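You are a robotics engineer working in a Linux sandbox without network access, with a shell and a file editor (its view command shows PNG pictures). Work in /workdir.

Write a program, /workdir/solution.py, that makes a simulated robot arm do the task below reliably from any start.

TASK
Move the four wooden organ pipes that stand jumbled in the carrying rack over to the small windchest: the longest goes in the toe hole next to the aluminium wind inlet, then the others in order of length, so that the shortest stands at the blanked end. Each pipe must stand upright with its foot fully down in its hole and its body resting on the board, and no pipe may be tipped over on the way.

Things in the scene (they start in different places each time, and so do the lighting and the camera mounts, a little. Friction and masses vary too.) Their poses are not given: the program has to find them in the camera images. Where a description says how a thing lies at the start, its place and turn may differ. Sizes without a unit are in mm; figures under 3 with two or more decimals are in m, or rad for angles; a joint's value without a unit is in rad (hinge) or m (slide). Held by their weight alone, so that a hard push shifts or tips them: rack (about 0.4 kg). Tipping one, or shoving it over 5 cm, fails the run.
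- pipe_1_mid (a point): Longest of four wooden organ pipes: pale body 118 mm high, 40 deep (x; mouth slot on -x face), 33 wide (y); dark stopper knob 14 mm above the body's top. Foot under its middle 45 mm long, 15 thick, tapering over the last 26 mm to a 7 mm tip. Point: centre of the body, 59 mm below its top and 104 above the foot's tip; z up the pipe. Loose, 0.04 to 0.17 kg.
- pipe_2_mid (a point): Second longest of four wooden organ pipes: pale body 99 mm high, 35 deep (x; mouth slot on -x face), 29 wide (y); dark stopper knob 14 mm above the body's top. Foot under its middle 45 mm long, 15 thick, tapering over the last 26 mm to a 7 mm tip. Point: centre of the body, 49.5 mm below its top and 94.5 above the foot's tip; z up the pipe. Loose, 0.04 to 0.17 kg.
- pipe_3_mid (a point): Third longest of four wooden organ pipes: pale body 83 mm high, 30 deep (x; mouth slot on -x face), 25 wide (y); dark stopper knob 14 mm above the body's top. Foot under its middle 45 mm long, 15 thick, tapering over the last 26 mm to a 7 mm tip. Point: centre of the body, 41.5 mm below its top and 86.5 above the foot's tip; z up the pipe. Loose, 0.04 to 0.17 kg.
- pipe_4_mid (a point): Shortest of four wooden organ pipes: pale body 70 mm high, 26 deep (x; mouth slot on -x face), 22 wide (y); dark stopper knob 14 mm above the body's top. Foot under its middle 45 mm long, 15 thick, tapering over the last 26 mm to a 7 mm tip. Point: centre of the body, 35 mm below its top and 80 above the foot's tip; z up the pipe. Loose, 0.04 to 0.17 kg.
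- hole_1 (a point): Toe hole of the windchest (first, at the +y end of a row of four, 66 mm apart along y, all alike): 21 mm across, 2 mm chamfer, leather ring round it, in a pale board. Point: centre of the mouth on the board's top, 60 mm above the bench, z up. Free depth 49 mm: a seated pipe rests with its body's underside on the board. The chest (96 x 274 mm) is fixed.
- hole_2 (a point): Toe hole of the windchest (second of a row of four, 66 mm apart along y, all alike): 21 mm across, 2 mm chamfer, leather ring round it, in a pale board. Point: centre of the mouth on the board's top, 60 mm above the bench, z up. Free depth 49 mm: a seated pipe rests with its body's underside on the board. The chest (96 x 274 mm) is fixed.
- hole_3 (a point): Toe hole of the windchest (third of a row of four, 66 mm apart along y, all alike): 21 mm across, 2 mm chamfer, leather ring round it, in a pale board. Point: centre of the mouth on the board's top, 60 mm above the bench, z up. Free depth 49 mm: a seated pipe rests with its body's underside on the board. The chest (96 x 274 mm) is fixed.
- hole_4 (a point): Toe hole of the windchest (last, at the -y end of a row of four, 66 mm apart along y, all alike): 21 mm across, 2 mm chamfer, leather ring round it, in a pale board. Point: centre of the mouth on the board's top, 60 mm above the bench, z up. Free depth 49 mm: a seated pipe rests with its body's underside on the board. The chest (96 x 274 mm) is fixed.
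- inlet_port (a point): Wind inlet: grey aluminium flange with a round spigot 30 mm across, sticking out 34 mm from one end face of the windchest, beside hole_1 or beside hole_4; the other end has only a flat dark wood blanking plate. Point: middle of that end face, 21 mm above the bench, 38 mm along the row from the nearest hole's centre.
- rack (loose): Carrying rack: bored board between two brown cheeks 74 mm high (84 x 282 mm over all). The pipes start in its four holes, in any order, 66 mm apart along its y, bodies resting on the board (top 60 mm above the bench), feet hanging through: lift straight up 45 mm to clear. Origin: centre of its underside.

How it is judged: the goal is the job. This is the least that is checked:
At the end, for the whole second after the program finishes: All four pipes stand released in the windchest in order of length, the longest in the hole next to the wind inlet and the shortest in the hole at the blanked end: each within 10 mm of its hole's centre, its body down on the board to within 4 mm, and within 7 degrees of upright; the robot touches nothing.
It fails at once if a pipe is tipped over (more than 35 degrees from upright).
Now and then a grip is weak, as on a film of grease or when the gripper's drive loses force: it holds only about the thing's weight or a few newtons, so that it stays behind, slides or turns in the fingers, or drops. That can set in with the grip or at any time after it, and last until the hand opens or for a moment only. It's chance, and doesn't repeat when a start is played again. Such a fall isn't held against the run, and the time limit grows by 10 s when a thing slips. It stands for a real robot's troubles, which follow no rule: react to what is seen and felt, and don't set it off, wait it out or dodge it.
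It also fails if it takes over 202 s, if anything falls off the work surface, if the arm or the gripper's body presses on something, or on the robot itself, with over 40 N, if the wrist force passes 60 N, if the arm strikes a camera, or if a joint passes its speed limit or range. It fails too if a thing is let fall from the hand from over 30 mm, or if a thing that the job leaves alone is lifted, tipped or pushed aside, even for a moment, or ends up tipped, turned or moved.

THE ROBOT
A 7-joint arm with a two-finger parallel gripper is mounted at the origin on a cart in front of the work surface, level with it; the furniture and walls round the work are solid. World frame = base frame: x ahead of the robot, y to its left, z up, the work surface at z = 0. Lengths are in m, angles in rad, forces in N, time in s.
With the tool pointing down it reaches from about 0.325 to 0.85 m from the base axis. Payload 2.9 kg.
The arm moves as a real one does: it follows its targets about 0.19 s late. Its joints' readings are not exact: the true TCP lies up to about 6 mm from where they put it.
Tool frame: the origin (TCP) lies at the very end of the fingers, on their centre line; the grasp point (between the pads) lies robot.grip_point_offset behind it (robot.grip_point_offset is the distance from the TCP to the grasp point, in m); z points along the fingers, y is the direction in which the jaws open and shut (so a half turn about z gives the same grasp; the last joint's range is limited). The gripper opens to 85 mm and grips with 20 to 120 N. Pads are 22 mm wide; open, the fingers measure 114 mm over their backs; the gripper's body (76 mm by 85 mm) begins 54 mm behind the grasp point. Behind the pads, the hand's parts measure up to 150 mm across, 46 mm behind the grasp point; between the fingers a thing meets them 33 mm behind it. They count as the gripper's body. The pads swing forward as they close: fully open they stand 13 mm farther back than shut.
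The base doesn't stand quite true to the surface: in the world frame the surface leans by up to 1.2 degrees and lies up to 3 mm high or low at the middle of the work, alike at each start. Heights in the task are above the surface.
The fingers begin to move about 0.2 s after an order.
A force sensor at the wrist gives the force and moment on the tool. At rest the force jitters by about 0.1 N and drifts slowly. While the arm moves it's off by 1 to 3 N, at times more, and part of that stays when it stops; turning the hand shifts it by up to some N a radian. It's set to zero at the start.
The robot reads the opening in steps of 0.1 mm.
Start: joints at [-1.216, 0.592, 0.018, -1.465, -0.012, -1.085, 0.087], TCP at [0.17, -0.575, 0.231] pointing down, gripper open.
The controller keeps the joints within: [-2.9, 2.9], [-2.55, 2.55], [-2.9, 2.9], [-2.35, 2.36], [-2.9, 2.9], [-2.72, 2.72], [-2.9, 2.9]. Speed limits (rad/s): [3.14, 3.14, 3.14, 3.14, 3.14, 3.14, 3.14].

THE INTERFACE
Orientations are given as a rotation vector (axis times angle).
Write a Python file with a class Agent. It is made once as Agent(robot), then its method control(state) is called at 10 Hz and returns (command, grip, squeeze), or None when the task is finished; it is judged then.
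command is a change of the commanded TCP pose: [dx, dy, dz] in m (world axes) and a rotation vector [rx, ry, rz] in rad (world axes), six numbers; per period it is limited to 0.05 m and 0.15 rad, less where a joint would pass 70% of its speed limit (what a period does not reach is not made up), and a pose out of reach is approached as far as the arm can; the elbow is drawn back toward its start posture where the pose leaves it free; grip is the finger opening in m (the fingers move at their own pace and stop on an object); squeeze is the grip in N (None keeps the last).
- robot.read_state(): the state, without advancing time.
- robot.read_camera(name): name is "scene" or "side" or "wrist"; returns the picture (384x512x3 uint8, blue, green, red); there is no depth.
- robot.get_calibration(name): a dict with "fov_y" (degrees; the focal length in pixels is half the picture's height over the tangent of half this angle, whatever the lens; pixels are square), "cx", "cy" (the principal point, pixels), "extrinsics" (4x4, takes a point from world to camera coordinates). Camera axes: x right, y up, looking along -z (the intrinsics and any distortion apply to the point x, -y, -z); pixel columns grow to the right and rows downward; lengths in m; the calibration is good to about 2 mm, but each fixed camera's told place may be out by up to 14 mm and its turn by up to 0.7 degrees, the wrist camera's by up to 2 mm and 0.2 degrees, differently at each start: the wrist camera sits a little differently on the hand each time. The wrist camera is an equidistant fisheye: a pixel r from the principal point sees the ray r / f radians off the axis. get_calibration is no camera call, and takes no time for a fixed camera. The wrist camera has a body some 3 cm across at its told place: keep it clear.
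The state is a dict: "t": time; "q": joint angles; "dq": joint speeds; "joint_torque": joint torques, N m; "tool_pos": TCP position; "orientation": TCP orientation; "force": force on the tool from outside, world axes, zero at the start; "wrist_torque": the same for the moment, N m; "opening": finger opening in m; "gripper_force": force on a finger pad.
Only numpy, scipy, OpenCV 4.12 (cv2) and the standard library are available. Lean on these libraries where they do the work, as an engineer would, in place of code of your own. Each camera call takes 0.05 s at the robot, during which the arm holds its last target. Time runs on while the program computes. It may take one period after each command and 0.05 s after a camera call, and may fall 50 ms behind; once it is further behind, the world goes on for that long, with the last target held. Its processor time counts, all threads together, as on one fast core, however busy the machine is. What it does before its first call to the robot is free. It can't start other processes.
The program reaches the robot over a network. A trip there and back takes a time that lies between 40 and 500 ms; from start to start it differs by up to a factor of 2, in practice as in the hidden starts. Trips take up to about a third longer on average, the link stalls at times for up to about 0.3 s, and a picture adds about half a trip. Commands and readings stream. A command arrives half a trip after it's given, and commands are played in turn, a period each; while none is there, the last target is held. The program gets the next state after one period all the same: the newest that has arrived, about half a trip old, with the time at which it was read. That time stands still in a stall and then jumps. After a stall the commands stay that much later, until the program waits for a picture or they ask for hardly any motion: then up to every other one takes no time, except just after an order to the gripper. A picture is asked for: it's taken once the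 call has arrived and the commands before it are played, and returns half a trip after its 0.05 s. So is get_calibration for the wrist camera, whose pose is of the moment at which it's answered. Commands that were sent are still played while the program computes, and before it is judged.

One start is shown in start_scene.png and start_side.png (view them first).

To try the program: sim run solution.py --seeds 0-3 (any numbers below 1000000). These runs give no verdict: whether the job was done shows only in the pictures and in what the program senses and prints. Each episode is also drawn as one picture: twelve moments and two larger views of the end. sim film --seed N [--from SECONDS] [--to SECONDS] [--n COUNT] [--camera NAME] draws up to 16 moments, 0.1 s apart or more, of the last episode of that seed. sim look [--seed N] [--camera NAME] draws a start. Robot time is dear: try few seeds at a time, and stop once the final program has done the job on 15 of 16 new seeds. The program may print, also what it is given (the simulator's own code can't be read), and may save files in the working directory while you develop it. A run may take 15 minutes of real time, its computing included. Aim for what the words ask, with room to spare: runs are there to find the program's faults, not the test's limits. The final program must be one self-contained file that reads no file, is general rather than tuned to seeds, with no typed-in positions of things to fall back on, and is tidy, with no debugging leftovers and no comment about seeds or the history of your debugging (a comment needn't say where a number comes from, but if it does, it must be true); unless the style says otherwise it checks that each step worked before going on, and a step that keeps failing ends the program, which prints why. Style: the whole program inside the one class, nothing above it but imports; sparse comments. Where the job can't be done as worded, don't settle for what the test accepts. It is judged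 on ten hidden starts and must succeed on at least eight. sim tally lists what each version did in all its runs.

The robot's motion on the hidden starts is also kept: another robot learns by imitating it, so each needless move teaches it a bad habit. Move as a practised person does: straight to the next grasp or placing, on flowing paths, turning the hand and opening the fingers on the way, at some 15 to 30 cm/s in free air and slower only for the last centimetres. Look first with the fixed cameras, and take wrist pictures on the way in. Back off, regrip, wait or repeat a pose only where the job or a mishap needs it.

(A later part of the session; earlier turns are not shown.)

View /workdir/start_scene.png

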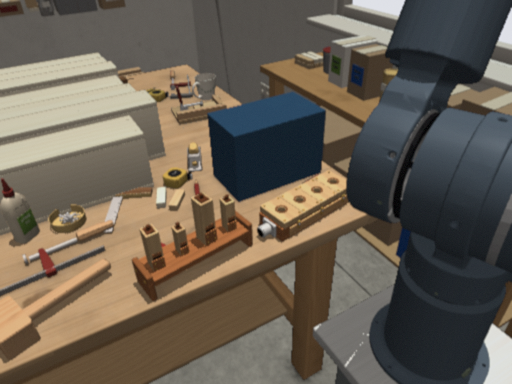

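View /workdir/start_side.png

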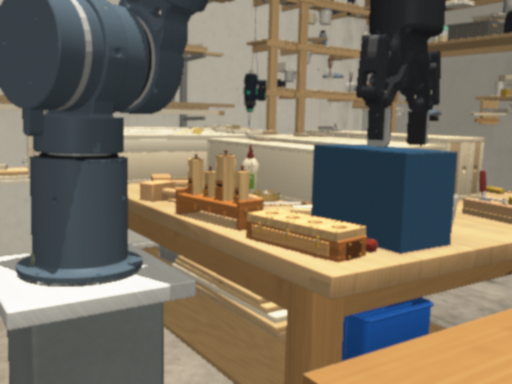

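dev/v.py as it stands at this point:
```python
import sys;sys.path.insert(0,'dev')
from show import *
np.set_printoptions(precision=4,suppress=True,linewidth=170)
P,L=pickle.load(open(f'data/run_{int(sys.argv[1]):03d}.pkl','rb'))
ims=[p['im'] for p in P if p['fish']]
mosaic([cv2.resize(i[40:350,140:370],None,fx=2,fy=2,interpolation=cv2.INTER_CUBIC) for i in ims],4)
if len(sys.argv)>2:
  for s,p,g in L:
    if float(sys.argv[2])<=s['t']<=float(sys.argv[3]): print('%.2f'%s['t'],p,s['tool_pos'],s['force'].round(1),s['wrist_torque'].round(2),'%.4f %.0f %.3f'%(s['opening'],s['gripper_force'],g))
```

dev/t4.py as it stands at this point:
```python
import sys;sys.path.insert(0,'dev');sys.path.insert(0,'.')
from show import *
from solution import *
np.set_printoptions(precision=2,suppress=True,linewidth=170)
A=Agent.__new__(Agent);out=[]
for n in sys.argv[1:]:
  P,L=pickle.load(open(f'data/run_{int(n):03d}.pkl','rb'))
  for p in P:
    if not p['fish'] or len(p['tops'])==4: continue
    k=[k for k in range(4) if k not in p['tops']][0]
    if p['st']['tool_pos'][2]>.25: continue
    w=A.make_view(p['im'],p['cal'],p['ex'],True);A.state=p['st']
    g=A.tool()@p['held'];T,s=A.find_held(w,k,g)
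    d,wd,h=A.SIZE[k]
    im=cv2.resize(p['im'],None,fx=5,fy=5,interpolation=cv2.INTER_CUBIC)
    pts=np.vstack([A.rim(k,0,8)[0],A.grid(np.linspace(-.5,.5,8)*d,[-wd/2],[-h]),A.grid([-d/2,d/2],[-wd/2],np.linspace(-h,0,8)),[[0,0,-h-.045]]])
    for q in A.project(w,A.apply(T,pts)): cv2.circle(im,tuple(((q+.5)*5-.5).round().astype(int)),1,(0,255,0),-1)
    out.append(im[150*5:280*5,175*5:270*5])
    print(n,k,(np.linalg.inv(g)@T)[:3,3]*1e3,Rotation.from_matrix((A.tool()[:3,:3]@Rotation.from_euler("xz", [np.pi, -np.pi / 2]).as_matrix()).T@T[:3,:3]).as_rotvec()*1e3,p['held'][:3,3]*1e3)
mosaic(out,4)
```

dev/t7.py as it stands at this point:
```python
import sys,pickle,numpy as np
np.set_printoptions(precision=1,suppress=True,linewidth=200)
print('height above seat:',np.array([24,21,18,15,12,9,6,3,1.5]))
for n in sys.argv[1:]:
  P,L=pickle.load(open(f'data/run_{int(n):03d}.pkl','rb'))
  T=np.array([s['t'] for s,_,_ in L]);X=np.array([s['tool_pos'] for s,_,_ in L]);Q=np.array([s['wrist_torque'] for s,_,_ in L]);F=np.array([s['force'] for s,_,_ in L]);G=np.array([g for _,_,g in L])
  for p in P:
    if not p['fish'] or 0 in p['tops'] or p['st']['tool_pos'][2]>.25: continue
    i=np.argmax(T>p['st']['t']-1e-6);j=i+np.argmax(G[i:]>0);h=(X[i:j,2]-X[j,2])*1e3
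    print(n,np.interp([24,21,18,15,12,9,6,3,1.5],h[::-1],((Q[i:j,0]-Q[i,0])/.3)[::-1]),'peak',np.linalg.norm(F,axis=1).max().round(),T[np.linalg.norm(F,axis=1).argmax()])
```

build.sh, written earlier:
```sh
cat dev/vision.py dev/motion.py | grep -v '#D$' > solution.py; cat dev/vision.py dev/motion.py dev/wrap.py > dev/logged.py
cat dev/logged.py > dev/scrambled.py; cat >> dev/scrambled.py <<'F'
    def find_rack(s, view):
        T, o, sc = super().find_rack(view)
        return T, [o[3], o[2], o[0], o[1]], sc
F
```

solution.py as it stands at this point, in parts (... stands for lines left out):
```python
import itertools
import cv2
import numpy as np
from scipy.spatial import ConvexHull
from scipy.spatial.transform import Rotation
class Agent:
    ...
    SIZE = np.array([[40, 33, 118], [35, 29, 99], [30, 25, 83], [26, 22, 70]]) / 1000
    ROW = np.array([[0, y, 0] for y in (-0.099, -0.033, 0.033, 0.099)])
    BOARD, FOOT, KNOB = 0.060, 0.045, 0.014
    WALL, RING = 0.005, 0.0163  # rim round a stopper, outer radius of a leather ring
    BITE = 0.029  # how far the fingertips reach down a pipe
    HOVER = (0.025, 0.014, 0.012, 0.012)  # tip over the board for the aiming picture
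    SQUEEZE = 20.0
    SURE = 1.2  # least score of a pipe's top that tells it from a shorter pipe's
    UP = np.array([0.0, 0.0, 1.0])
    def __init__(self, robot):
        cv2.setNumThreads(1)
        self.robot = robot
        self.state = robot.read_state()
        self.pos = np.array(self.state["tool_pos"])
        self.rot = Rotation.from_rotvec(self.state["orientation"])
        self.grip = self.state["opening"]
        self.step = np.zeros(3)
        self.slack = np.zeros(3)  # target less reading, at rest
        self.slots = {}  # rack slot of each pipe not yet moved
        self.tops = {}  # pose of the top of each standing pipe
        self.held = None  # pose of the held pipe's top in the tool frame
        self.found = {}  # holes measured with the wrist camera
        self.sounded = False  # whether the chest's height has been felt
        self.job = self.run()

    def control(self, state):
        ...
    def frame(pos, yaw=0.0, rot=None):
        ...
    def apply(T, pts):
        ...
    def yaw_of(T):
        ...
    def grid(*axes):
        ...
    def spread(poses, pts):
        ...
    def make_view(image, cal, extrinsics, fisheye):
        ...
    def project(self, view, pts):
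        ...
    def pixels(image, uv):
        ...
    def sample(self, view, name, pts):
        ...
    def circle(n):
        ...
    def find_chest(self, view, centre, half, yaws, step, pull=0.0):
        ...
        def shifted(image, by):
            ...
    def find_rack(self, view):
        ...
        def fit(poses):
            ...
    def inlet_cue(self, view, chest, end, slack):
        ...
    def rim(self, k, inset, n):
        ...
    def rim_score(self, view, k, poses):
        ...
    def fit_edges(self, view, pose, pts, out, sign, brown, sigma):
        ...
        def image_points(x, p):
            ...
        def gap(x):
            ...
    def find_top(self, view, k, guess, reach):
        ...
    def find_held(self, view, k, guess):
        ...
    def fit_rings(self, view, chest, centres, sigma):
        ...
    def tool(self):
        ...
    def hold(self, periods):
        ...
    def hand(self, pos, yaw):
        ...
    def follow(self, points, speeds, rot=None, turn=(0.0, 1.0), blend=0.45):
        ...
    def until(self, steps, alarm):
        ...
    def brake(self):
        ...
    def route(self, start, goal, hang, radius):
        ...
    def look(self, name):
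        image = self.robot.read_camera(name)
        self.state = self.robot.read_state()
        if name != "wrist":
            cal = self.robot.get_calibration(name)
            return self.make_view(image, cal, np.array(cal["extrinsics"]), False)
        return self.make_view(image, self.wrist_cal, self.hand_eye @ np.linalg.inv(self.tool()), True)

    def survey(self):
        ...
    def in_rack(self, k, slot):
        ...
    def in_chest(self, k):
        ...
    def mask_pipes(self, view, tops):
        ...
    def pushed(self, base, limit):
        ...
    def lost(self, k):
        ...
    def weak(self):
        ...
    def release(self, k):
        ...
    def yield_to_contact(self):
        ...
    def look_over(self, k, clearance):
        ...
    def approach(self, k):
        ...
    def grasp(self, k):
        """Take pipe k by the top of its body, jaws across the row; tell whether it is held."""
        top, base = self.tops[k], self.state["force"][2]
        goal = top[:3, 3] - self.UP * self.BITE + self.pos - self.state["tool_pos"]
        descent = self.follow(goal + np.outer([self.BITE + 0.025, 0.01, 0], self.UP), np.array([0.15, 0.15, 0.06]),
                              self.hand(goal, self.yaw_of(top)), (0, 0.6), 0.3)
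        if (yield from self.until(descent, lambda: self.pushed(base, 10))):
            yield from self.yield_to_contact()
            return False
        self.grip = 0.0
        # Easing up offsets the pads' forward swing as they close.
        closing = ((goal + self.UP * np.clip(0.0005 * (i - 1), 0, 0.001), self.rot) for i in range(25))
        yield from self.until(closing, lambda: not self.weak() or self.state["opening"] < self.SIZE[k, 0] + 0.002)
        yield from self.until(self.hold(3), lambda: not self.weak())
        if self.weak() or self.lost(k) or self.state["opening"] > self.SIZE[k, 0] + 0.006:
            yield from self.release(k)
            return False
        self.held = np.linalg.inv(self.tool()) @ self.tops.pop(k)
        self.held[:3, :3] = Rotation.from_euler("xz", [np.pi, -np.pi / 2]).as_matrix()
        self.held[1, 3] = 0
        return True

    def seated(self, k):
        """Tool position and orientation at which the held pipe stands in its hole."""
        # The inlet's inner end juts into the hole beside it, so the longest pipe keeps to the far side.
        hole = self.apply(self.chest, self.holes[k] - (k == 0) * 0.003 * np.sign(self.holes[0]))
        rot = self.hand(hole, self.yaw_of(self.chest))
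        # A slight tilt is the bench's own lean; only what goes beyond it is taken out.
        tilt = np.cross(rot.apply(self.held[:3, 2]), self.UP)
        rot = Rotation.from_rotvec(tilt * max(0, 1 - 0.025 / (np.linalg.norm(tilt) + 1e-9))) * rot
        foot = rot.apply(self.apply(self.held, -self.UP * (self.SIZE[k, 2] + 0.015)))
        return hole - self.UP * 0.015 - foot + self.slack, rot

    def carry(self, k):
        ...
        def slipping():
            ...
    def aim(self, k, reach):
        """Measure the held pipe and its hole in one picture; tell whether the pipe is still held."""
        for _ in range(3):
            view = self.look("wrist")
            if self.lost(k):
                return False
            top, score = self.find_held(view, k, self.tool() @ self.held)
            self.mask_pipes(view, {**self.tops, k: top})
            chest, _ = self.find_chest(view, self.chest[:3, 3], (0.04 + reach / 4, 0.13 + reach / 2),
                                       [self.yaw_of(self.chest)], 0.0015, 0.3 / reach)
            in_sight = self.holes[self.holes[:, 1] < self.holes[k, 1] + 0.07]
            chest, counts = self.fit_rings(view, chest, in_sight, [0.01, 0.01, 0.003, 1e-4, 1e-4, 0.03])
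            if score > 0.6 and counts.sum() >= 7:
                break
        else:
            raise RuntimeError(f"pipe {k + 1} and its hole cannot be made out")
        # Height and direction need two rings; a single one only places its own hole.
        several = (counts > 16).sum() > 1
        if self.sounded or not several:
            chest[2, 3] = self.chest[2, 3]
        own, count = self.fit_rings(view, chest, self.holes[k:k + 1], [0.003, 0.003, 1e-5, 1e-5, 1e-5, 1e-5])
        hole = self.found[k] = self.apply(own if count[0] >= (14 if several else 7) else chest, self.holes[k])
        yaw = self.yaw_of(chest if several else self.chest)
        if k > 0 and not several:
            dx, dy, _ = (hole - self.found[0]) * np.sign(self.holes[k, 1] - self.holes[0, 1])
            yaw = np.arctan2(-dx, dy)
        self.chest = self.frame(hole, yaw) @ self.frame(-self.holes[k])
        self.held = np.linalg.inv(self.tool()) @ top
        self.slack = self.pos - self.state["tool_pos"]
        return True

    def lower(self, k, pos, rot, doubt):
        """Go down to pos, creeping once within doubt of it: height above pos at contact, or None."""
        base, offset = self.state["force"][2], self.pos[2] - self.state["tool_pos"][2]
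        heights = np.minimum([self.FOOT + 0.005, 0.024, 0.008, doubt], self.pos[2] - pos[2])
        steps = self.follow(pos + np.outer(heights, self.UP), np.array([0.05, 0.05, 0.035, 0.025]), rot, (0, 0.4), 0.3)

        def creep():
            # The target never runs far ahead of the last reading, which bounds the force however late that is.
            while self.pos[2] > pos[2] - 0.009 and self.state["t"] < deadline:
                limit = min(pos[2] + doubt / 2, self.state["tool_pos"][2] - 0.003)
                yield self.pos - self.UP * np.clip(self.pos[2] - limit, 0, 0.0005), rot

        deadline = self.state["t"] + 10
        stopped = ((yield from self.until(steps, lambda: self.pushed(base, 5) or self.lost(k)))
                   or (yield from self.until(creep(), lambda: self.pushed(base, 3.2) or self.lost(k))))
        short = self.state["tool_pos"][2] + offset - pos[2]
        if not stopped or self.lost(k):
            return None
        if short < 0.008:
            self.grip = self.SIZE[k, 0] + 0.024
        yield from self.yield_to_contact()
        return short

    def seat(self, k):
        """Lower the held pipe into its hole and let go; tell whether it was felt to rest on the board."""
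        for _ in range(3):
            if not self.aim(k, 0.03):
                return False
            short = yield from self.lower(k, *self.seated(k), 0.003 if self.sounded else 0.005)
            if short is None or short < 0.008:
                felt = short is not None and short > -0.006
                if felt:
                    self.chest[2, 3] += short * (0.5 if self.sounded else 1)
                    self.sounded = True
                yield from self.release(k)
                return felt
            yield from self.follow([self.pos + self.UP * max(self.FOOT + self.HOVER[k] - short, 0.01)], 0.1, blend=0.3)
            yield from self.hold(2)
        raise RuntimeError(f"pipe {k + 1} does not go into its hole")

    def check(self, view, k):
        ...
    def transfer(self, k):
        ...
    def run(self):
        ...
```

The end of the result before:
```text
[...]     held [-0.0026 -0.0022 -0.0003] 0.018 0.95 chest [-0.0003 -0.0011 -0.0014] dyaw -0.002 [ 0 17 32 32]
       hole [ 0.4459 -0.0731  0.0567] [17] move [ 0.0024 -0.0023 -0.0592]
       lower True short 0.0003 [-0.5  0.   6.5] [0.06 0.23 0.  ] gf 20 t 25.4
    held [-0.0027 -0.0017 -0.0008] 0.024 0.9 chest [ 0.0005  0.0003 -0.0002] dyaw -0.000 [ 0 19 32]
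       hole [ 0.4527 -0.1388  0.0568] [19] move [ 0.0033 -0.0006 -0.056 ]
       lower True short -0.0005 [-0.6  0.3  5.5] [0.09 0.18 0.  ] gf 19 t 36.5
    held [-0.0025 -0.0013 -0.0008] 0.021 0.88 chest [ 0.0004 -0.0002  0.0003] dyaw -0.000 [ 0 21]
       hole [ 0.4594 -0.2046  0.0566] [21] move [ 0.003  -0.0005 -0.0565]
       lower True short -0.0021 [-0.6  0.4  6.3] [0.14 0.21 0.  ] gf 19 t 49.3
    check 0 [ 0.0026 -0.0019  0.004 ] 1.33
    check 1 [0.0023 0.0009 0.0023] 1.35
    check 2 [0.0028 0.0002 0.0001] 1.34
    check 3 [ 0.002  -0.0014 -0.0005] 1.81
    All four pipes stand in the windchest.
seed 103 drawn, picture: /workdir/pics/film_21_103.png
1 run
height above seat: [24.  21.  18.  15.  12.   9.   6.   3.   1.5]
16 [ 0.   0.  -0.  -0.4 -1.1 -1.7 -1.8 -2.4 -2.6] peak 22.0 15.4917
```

```bash
cd /workdir; python3 dev/v.py 16 9.6 14 | cut -c1-110; python3 dev/t4.py 16 >/dev/null
```

```text
9.67 [ 0.4425 -0.0041  0.2971] [0.4788 0.1422 0.3341] [-0.2 -0.8 -1.7] [-0.02  0.01  0.02] 0.0397 24 0.000
9.77 [ 0.4391 -0.0168  0.2933] [0.4729 0.1189 0.3318] [-0.4 -0.1 -1.1] [-0.02  0.01  0.01] 0.0397 24 0.000
9.88 [ 0.4374 -0.0229  0.2915] [0.4665 0.0939 0.3271] [-0.3 -0.  -1.1] [-0.02  0.01  0.02] 0.0397 24 0.000
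9.97 [ 0.4372 -0.0239  0.2912] [0.4611 0.0729 0.3218] [ 0.2 -0.2 -0.1] [-0.01  0.01  0.02] 0.0397 24 0.000
10.07 [ 0.4372 -0.0239  0.2912] [0.4553 0.0501 0.3153] [ 0.8 -0.1 -1.8] [-0.02  0.01  0.02] 0.0397 24 0.000
10.16 [ 0.4372 -0.0239  0.2912] [0.4499 0.0296 0.3093] [ 0.3 -0.5 -1. ] [-0.04  0.01  0.01] 0.0397 24 0.000
10.28 [ 0.4372 -0.0239  0.2912] [0.4438 0.0065 0.3025] [-0.5 -1.9 -1.3] [-0.09  0.02  0.01] 0.0397 24 0.000
10.37 [ 0.4373 -0.0236  0.2899] [ 0.4401 -0.0067  0.2988] [-0.2 -1.  -1.5] [-0.1   0.03  0.02] 0.0397 24 0.000
10.96 [ 0.4381 -0.0222  0.2831] [ 0.4363 -0.0238  0.2932] [-0.4 -0.4 -1.5] [-0.01  0.01  0.02] 0.0397 24 0.000
11.06 [ 0.4396 -0.0195  0.2706] [ 0.4363 -0.024   0.2932] [-0.1 -0.5 -1.4] [-0.01  0.    0.02] 0.0397 24 0.000
11.15 [ 0.4412 -0.0165  0.2565] [ 0.4363 -0.0241  0.2931] [-0.2 -0.5 -1.3] [-0.02  0.02  0.01] 0.0397 24 0.000
11.24 [ 0.4426 -0.014   0.2427] [ 0.4365 -0.0242  0.2926] [-0.3 -0.2 -0.7] [-0.01  0.02  0.01] 0.0397 24 0.000
11.34 [ 0.4433 -0.0127  0.2301] [ 0.4371 -0.0242  0.2889] [-0.4 -0.  -1.2] [-0.02  0.03  0.01] 0.0397 24 0.000
11.46 [ 0.4434 -0.0126  0.2196] [ 0.4382 -0.0238  0.2786] [-0.3 -0.7 -0.9] [-0.03  0.02  0.02] 0.0397 24 0.000
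11.55 [ 0.4434 -0.0126  0.214 ] [ 0.4389 -0.0223  0.2667] [-0.3 -0.6 -1.1] [-0.01  0.02  0.01] 0.0397 24 0.000
11.66 [ 0.4434 -0.0126  0.213 ] [ 0.4399 -0.0201  0.2518] [-0.4 -0.3 -2. ] [-0.02  0.    0.  ] 0.0397 24 0.000
11.76 [ 0.4434 -0.0126  0.213 ] [ 0.4408 -0.0185  0.2386] [-0.3 -0.3 -1.1] [0.01 0.01 0.01] 0.0397 24 0.000
11.86 [ 0.4434 -0.0126  0.213 ] [ 0.441  -0.0179  0.2269] [ 0.1 -0.9 -2.5] [-0.02 -0.01  0.01] 0.0397 24 0.000
11.96 [ 0.4434 -0.0125  0.2125] [ 0.4408 -0.0171  0.2185] [-0.1 -0.5 -2. ] [-0.01  0.    0.02] 0.0397 24 0.000
12.39 [ 0.4434 -0.012   0.2101] [ 0.4422 -0.0138  0.2141] [-0.2 -0.4 -1.5] [-0.02  0.01  0.02] 0.0397 24 0.000
12.49 [ 0.4436 -0.011   0.2058] [ 0.4424 -0.0131  0.2139] [-0.1 -0.1 -1.5] [-0.    0.01  0.01] 0.0397 24 0.000
12.58 [ 0.4438 -0.01    0.2009] [ 0.4424 -0.0129  0.2139] [-0.1 -0.5 -1.3] [-0.03  0.01  0.01] 0.0397 24 0.000
12.69 [ 0.4439 -0.0091  0.1961] [ 0.4424 -0.0126  0.2131] [-0.1 -0.3 -1.3] [-0.01  0.    0.01] 0.0397 24 0.000
12.79 [ 0.444  -0.0086  0.1911] [ 0.4425 -0.0122  0.2112] [ 0.1 -0.9 -1.5] [-0.02  0.    0.01] 0.0397 24 0.000
12.89 [ 0.444  -0.0086  0.1862] [ 0.4426 -0.0115  0.2078] [-0.6 -0.4 -1.2] [-0.02  0.01  0.  ] 0.0397 24 0.000
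12.99 [ 0.444  -0.0086  0.1812] [ 0.4424 -0.0109  0.2035] [-0.2 -0.5 -1.6] [-0.01  0.01  0.01] 0.0397 24 0.000
13.09 [ 0.444  -0.0086  0.1763] [ 0.4425 -0.0103  0.1992] [ 0.1 -0.6 -1.4] [-0.01  0.01  0.02] 0.0397 24 0.000
13.19 [ 0.444  -0.0086  0.1714] [ 0.4426 -0.0098  0.1946] [-0.4 -0.2 -1.4] [ 0.01 -0.    0.  ] 0.0397 24 0.000
13.28 [ 0.444  -0.0086  0.1671] [ 0.4427 -0.0097  0.1902] [ 0.1 -0.4 -0.9] [-0.01  0.    0.  ] 0.0397 24 0.000
13.37 [ 0.444  -0.0086  0.1634] [ 0.4428 -0.0089  0.186 ] [ 0.3 -0.1 -0.8] [ 0.01 -0.    0.01] 0.0397 24 0.000
13.49 [ 0.444  -0.0086  0.1599] [ 0.4428 -0.0085  0.1798] [-0.5 -0.5 -1.3] [-0.02  0.01  0.02] 0.0397 24 0.000
13.59 [ 0.444  -0.0086  0.1565] [ 0.4428 -0.0083  0.175 ] [-0.3 -0.8 -1.6] [-0.01  0.01  0.01] 0.0397 24 0.000
13.69 [ 0.444  -0.0086  0.1532] [ 0.4428 -0.008   0.1704] [ 0.1 -0.7 -1.5] [-0.01  0.    0.02] 0.0397 24 0.000
13.78 [ 0.444  -0.0086  0.1505] [ 0.4428 -0.0078  0.1666] [-0.1 -0.5 -1.6] [-0.01  0.   -0.  ] 0.0397 24 0.000
13.89 [ 0.444  -0.0086  0.1493] [ 0.4429 -0.0076  0.1627] [-0.1 -0.5 -1.7] [-0.02  0.01  0.01] 0.0397 24 0.000
13.98 [ 0.444  -0.0086  0.149 ] [ 0.443  -0.0076  0.1595] [-0.4 -0.7 -1.6] [-0.21 -0.02  0.  ] 0.0397 24 0.000
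```

```bash
cd /workdir; python3 - <<'E'
def rep(a,b):
    global s
    assert a in s,a
    s=s.replace(a,b)
s=open('dev/vision.py').read()
rep("        self.slack = np.zeros(3)  # target less reading, at rest\n","        self.slacks = []  # target less reading, whenever the arm has come to rest\n")
open('dev/vision.py','w').write(s)
s=open('dev/motion.py').read()
rep('''        self.slack = self.pos - self.state["tool_pos"]
''','')
rep("- foot + self.slack, rot","- foot + np.median(self.slacks, 0), rot")
rep('''self.UP * self.BITE + self.pos - self.state["tool_pos"]''','self.UP * self.BITE + np.median(self.slacks, 0)')
rep('''        return self.make_view(image, self.wrist_cal''','''        self.slacks.append(self.pos - self.state["tool_pos"])
        return self.make_view(image, self.wrist_cal''')
rep('''        self.held[1, 3] = 0
''','''        self.held[1, 3] = 0
        self.slacks.append(goal - self.state["tool_pos"])
''')
open('dev/motion.py','w').write(s)
E
sh dev/build.sh; grep -n "slack" solution.py; sim run dev/logged.py --seeds 103,104 | grep  'seed\|peak\|lower\|All\|Stop\|Pipe\|ALARM'; python3 dev/t7.py 17 18
```

```text
31:        self.slacks = []  # target less reading, whenever the arm has come to rest
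187:    def inlet_cue(self, view, chest, end, slack):
190:        near = np.linspace(-slack, slack, 7)
382:        self.slacks.append(self.pos - self.state["tool_pos"])
468:        goal = top[:3, 3] - self.UP * self.BITE + np.median(self.slacks, 0)
485:        self.slacks.append(goal - self.state["tool_pos"])
497:        return hole - self.UP * 0.015 - foot + np.median(self.slacks, 0), rot
seed 103: ran (53.26 s, 0.19 s of it while the program computed)
  peaks (forces smoothed over 0.04 s; joint_speed as a share of its limit): {'wrist_N': 25.93, 'joint_speed': 0.31}
       lower True short 0.0003 [-3.   2.6  8.6] [ 0.67  0.99 -0.02] gf 24 t 15.3
       lower True short 0.0001 [-0.1 -0.1  3.8] [-0.03  0.05 -0.01] gf 20 t 25.5
       lower True short 0.0017 [-0.2  0.6  5.5] [ 0.14  0.21 -0.01] gf 29 t 36.2
       lower True short -0.0039 [-1.1  0.4  3.2] [0.11 0.14 0.01] gf 19 t 49.2
    All four pipes stand in the windchest.
seed 104: ran (54.93 s, 0.21 s of it while the program computed)
  peaks (forces smoothed over 0.04 s; joint_speed as a share of its limit): {'wrist_N': 20.3, 'joint_speed': 0.28}
       lower True short 0.0002 [-0.9  1.1  4.8] [ 0.28  0.34 -0.01] gf 23 t 14.1
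    ALARM 20.0833 0.020453 0.0 [0.0024 0.0297 0.1206]
    Pipe 2 slipped or was not felt to seat; looking for it.
       lower True short 0.0017 [ 0.2 -0.8  3.6] [-0.    0.12 -0.02] gf 24 t 29.5
       lower True short 0.0013 [-1.   0.   5.6] [0.05 0.3  0.02] gf 24 t 39.0
       lower True short -0.0054 [-0.7  0.1  3.2] [ 0.01  0.25 -0.  ] gf 24 t 50.9
    All four pipes stand in the windchest.
seed 103 drawn, picture: /workdir/pics/film_23_103.png
seed 104 drawn, picture: /workdir/pics/film_23_104.png
height above seat: [24.  21.  18.  15.  12.   9.   6.   3.   1.5]
17 [ 0.1 -0.  -0.   0.   0.1  0.1  0.1 -0.1 -0.8] peak 26.0 36.55
18 [-0.   0.1  0.2  0.3  0.4  0.5  0.7  0.7  0.8] peak 21.0 39.3167
```

```bash
cd /workdir; python3 dev/v.py 18 48.8 51.5 | cut -c1-120; echo; python3 dev/v.py 17 47.6 49.7 | cut -c1-120; python3 dev/t4.py 17 18
```

View /workdir/m1.png

```text
48.84 [0.4927 0.1776 0.1039] [0.4914 0.1779 0.1158] [-0.2 -0.4 -0.7] [-0.   -0.    0.01] 0.0257 20 0.000
48.95 [0.4927 0.1776 0.1036] [0.4913 0.178  0.1122] [ 0.1 -0.3 -0.7] [ 0.01 -0.    0.01] 0.0257 20 0.000
49.04 [0.4927 0.1776 0.1031] [0.4912 0.178  0.1094] [-0.3 -0.5 -1. ] [0.01 0.   0.01] 0.0257 20 0.000
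49.15 [0.4927 0.1776 0.1026] [0.4911 0.178  0.1066] [-0.2 -0.4 -0.9] [-0.01  0.01  0.01] 0.0257 20 0.000
49.24 [0.4927 0.1776 0.1021] [0.4911 0.178  0.105 ] [-0.1 -0.4 -0.7] [0.02 0.   0.01] 0.0257 20 0.000
49.33 [0.4927 0.1776 0.1016] [0.4911 0.1781 0.1043] [-0.2 -0.5 -0.6] [-0.    0.01  0.01] 0.0257 20 0.000
49.44 [0.4927 0.1776 0.1011] [0.4913 0.1782 0.1039] [-0.2 -0.5 -0.5] [0.01 0.01 0.  ] 0.0257 20 0.000
49.55 [0.4927 0.1776 0.1006] [0.4913 0.1783 0.1034] [-0.2 -0.8 -0.6] [0.01 0.01 0.  ] 0.0257 20 0.000
49.64 [0.4927 0.1776 0.1001] [0.4913 0.1783 0.1028] [-0.3 -0.4 -0.5] [0.01 0.01 0.01] 0.0257 20 0.000
49.75 [0.4927 0.1776 0.0996] [0.4913 0.1783 0.1023] [-0.6 -0.7  2. ] [-0.03  0.13  0.02] 0.0257 20 0.000
49.85 [0.4927 0.1776 0.0991] [0.4913 0.1784 0.1018] [-0.7 -1.   1.9] [-0.06  0.11  0.01] 0.0257 21 0.000
49.94 [0.4927 0.1776 0.0986] [0.4914 0.1785 0.1013] [-0.8 -0.9  2. ] [-0.06  0.18  0.02] 0.0257 21 0.000
50.03 [0.4927 0.1776 0.0981] [0.4914 0.1786 0.1008] [-0.8 -0.9  1.8] [-0.06  0.14  0.  ] 0.0257 21 0.000
50.14 [0.4927 0.1776 0.0976] [0.4916 0.1787 0.1003] [-0.8 -0.8  2. ] [-0.06  0.17  0.02] 0.0257 22 0.000
50.25 [0.4927 0.1776 0.0971] [0.4914 0.1786 0.0996] [ 0.6 -0.7  2.1] [-0.05 -0.17  0.  ] 0.0257 22 0.000
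50.35 [0.4927 0.1776 0.0966] [0.4912 0.1785 0.099 ] [ 0.4 -0.8  2.3] [-0.08 -0.17  0.  ] 0.0257 22 0.000
50.44 [0.4927 0.1776 0.0961] [0.4912 0.1785 0.0985] [ 0.6 -0.6  2.4] [-0.07 -0.16  0.01] 0.0257 23 0.000
50.54 [0.4927 0.1776 0.0956] [0.4912 0.1782 0.0981] [ 0.1 -0.6  1.5] [ 0.01 -0.09  0.02] 0.0257 23 0.000
50.63 [0.4927 0.1776 0.0951] [0.4913 0.1774 0.0977] [-0.3 -0.8  1.9] [-0.04  0.09  0.01] 0.0257 23 0.000
50.74 [0.4927 0.1776 0.0946] [0.4913 0.1773 0.0973] [-1.  -0.6  2.2] [0.   0.24 0.02] 0.0257 24 0.000
50.85 [0.4927 0.1776 0.0971] [0.4915 0.1773 0.0968] [-1.  -0.5  2.4] [0.01 0.26 0.01] 0.0257 24 0.050
50.94 [0.4927 0.1776 0.0971] [0.4917 0.1772 0.0964] [-1.1 -0.4  2.5] [ 0.04  0.26 -0.  ] 0.0257 24 0.050
51.05 [0.4927 0.1776 0.0971] [0.4918 0.1772 0.0959] [-0.8 -0.5  2.8] [0.02 0.26 0.01] 0.0257 25 0.050
51.14 [0.4927 0.1776 0.0971] [0.4918 0.1771 0.0956] [-0.2  0.4  5.8] [0.27 0.05 0.  ] 0.0257 25 0.050
51.25 [0.4927 0.1776 0.0971] [0.4916 0.1769 0.0955] [ 0.2 -0.3  0.6] [ 0.01 -0.02  0.01] 0.0280 0 0.050
51.34 [0.4927 0.1776 0.098 ] [0.4915 0.1765 0.0953] [ 0.2 -0.6  0.2] [ 0.01 -0.01  0.01] 0.0414 0 0.050
51.45 [0.4927 0.1776 0.1043] [0.4915 0.1764 0.0954] [-0.1 -0.7  0.1] [ 0.   -0.01  0.02] 0.0499 0 0.050

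47.69 [ 0.463  -0.2027  0.0994] [ 0.4618 -0.2031  0.1055] [ 0.1 -0.3 -0.8] [-0.01  0.    0.  ] 0.0259 20 0.000
47.77 [ 0.463  -0.2027  0.0989] [ 0.4618 -0.2031  0.1033] [ 0.2 -0.5 -0.7] [0.   0.   0.02] 0.0259 20 0.000
47.89 [ 0.463  -0.2027  0.0984] [ 0.4617 -0.203   0.1013] [ 0.  -0.2 -0.7] [ 0.01 -0.    0.02] 0.0259 20 0.000
47.99 [ 0.463  -0.2027  0.0979] [ 0.4618 -0.2031  0.1005] [ 0.  -0.3 -0.6] [-0. -0.  0.] 0.0259 20 0.000
48.09 [ 0.463  -0.2027  0.0974] [ 0.4619 -0.2031  0.1002] [ 0.1 -0.5 -0.6] [-0.01 -0.01  0.01] 0.0259 20 0.000
48.18 [ 0.463  -0.2027  0.0969] [ 0.462  -0.2031  0.0998] [-0.  -0.5 -0.6] [-0.01 -0.01  0.01] 0.0259 20 0.000
48.29 [ 0.463  -0.2027  0.0964] [ 0.4619 -0.2031  0.0992] [-0.1 -0.5 -0.6] [-0.01 -0.02  0.  ] 0.0259 20 0.000
48.39 [ 0.463  -0.2027  0.0959] [ 0.4619 -0.2031  0.0986] [ 0.  -0.4 -0.5] [-0.02 -0.01  0.01] 0.0259 20 0.000
48.49 [ 0.463  -0.2027  0.0954] [ 0.4618 -0.2031  0.0981] [-0.  -0.4 -0.7] [-0.02 -0.01  0.01] 0.0259 20 0.000
48.58 [ 0.463  -0.2027  0.0949] [ 0.4618 -0.2031  0.0977] [-0.  -0.3 -0.9] [-0.   -0.    0.01] 0.0259 20 0.000
48.69 [ 0.463  -0.2027  0.0944] [ 0.4618 -0.2031  0.0971] [-0.3 -0.3 -0.7] [-0.01 -0.01  0.01] 0.0259 20 0.000
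48.79 [ 0.463  -0.2027  0.0939] [ 0.4618 -0.2031  0.0966] [ 0.1 -0.3 -0.6] [-0.    0.01 -0.  ] 0.0259 20 0.000
48.89 [ 0.463  -0.2027  0.0934] [ 0.4618 -0.2031  0.0961] [ 0.1 -0.4 -0.8] [-0.01  0.01  0.01] 0.0259 20 0.000
48.98 [ 0.463  -0.2027  0.0929] [ 0.4618 -0.2031  0.0957] [ 0.1 -0.4 -0.7] [-0.01  0.01  0.01] 0.0259 20 0.000
49.09 [ 0.463  -0.2027  0.0924] [ 0.4618 -0.2031  0.0951] [-0.1 -0.3  1.1] [ 0.   -0.01  0.01] 0.0259 20 0.000
49.18 [ 0.463  -0.2027  0.0953] [ 0.4619 -0.2033  0.095 ] [-1.2  0.   2.3] [0.1  0.13 0.02] 0.0259 19 0.050
49.29 [ 0.463  -0.2027  0.0953] [ 0.4621 -0.2036  0.0947] [-0.9 -0.   9.2] [0.11 0.27 0.  ] 0.0258 20 0.050
49.39 [ 0.463  -0.2027  0.0953] [ 0.4623 -0.2037  0.0946] [-1.1  1.1 14.9] [ 0.31  0.43 -0.  ] 0.0258 20 0.050
49.49 [ 0.463  -0.2027  0.0953] [ 0.4625 -0.2038  0.0945] [-1.3  1.5 17.4] [0.4  0.48 0.  ] 0.0258 21 0.050
49.58 [ 0.463  -0.2027  0.0953] [ 0.4625 -0.2038  0.0945] [-1.2  1.7 16.9] [0.4  0.46 0.01] 0.0258 21 0.050
49.68 [ 0.463  -0.2027  0.0963] [ 0.4617 -0.2033  0.0934] [-0.6 -0.2 -1.2] [0.01 0.02 0.01] 0.0390 0 0.050
17 0 [-0.03 -0.02  0.1 ] [15.02 -0.06 10.61] [  0.06   2.66 -28.88]
17 1 [-2.95 -2.03  0.  ] [21.    0.07  6.93] [  0.13   0.   -29.64]
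17 2 [-2.75 -1.44 -1.08] [18.   -0.03 -2.51] [  0.71   0.   -29.76]
17 3 [-2.58 -1.28 -0.02] [15.    0.02  3.17] [  1.62   0.   -29.49]
18 0 [ 0.13  0.68 -0.85] [18.    0.02  4.18] [  0.52   1.6  -26.47]
18 1 [-1.82 -0.6  -1.4 ] [27.    0.02 -0.5 ] [ -0.31   0.   -28.98]
18 2 [-2.05 -0.78 -0.93] [3.   0.04 1.91] [ -0.43   0.   -29.08]
18 3 [-2.01 -1.78 -0.19] [-24.     0.01   2.39] [ -0.33   0.   -28.75]
```

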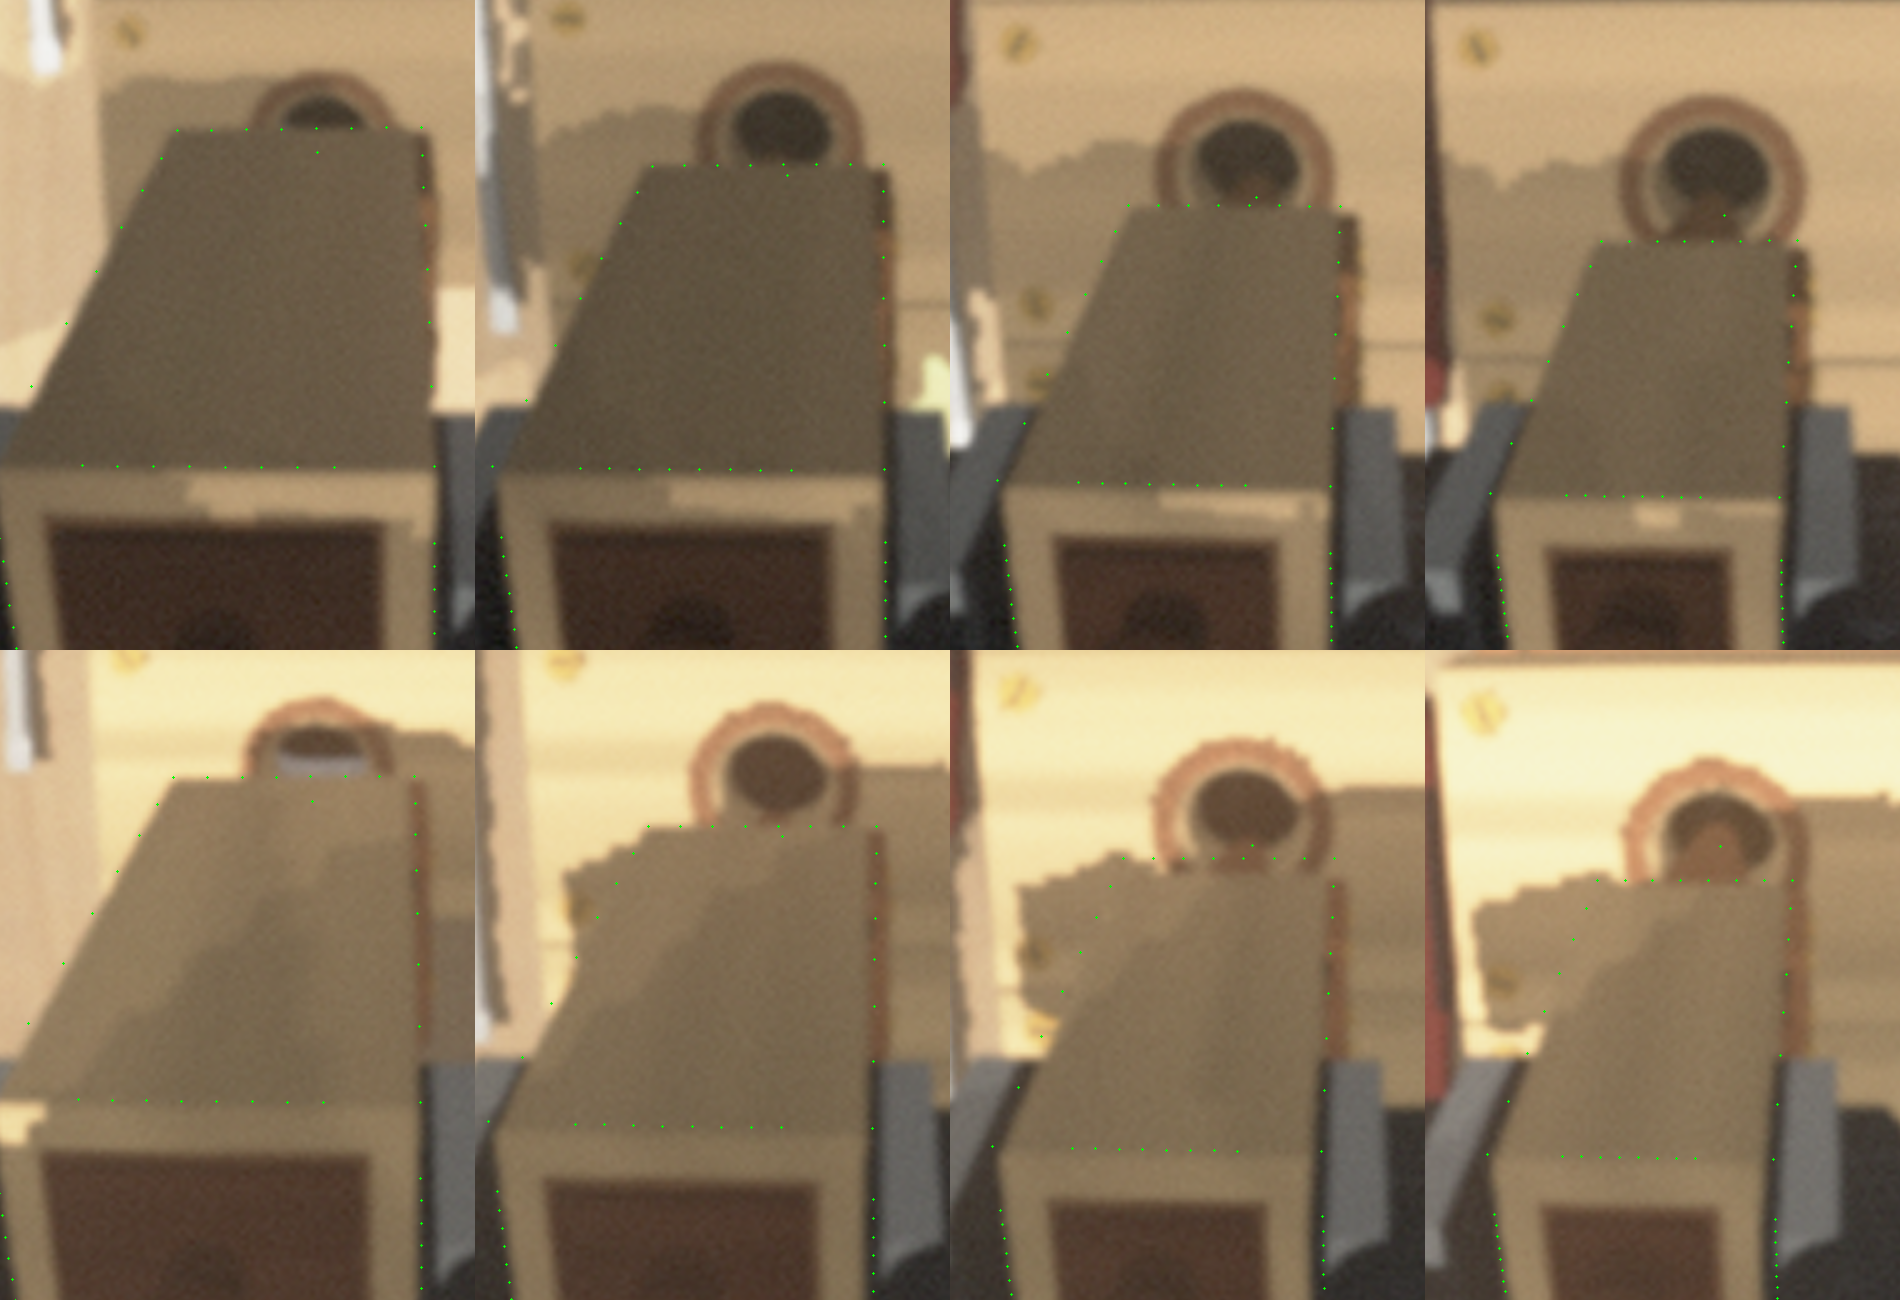

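```bash
cd /workdir; python3 - <<'E'
def rep(a,b):
    global s
    assert a in s,a
    s=s.replace(a,b)
s=open('dev/motion.py').read()
rep("self.pushed(base, 3.2)","self.pushed(base, 2.4)")
rep("self.chest[2, 3] += short * (0.5 if self.sounded else 1)","# A late contact may be the pipe sliding in the fingers, so it counts for little.\n                    self.chest[2, 3] += max(short * (0.5 if self.sounded else 1), -0.0015)")
open('dev/motion.py','w').write(s)
E
sh dev/build.sh; md5sum solution.py; sim run solution.py --seeds 200-207
```

```text
e7a926d380f226ca4ea5ea0103bf4d58  solution.py
seed 200: ran (51.38 s, 0.41 s of it while the program computed)
  peaks (forces smoothed over 0.04 s; joint_speed as a share of its limit): {'wrist_N': 28.74, 'joint_speed': 0.25}
  printed:
    All four pipes stand in the windchest.
seed 201: ran (50.87 s, 0.22 s of it while the program computed)
  peaks (forces smoothed over 0.04 s; joint_speed as a share of its limit): {'wrist_N': 20.84, 'joint_speed': 0.26}
  printed:
    All four pipes stand in the windchest.
seed 202: ran (53.48 s, 0.44 s of it while the program computed)
  peaks (forces smoothed over 0.04 s; joint_speed as a share of its limit): {'wrist_N': 19.56, 'joint_speed': 0.25}
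  printed:
    Pipe 1 slipped or was not felt to seat; looking for it.
    All four pipes stand in the windchest.
seed 203: ran (51.07 s, 0.46 s of it while the program computed)
  peaks (forces smoothed over 0.04 s; joint_speed as a share of its limit): {'wrist_N': 22.74, 'joint_speed': 0.29}
  printed:
    All four pipes stand in the windchest.
seed 204: ran (51.82 s, 0.2 s of it while the program computed)
  peaks (forces smoothed over 0.04 s; joint_speed as a share of its limit): {'wrist_N': 27.48, 'joint_speed': 0.32}
  printed:
    All four pipes stand in the windchest.
seed 205: ran (57.43 s, 0.24 s of it while the program computed)
  peaks (forces smoothed over 0.04 s; joint_speed as a share of its limit): {'wrist_N': 28.2, 'joint_speed': 0.28}
  printed:
    Pipe 2 slipped or was not felt to seat; looking for it.
    All four pipes stand in the windchest.
seed 206: ran (60.08 s, 0.19 s of it while the program computed)
  peaks (forces smoothed over 0.04 s; joint_speed as a share of its limit): {'wrist_N': 20.29, 'joint_speed': 0.25}
  printed:
    Pipe 2 slipped or was not felt to seat; looking for it.
    All four pipes stand in the windchest.
seed 207: ran (51.55 s, 0.25 s of it while the program computed)
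  peaks (forces smoothed over 0.04 s; joint_speed as a share of its limit): {'wrist_N': 18.77, 'joint_speed': 0.27}
  printed:
    All four pipes stand in the windchest.
seed 200 drawn, picture: /workdir/pics/film_31_200.png
seed 201 drawn, picture: /workdir/pics/film_31_201.png
seed 202 drawn, picture: /workdir/pics/film_31_202.png
seed 203 drawn, picture: /workdir/pics/film_31_203.png
seed 204 drawn, picture: /workdir/pics/film_31_204.png
seed 205 drawn, picture: /workdir/pics/film_31_205.png
seed 206 drawn, picture: /workdir/pics/film_31_206.png
seed 207 drawn, picture: /workdir/pics/film_31_207.png
8 run
```

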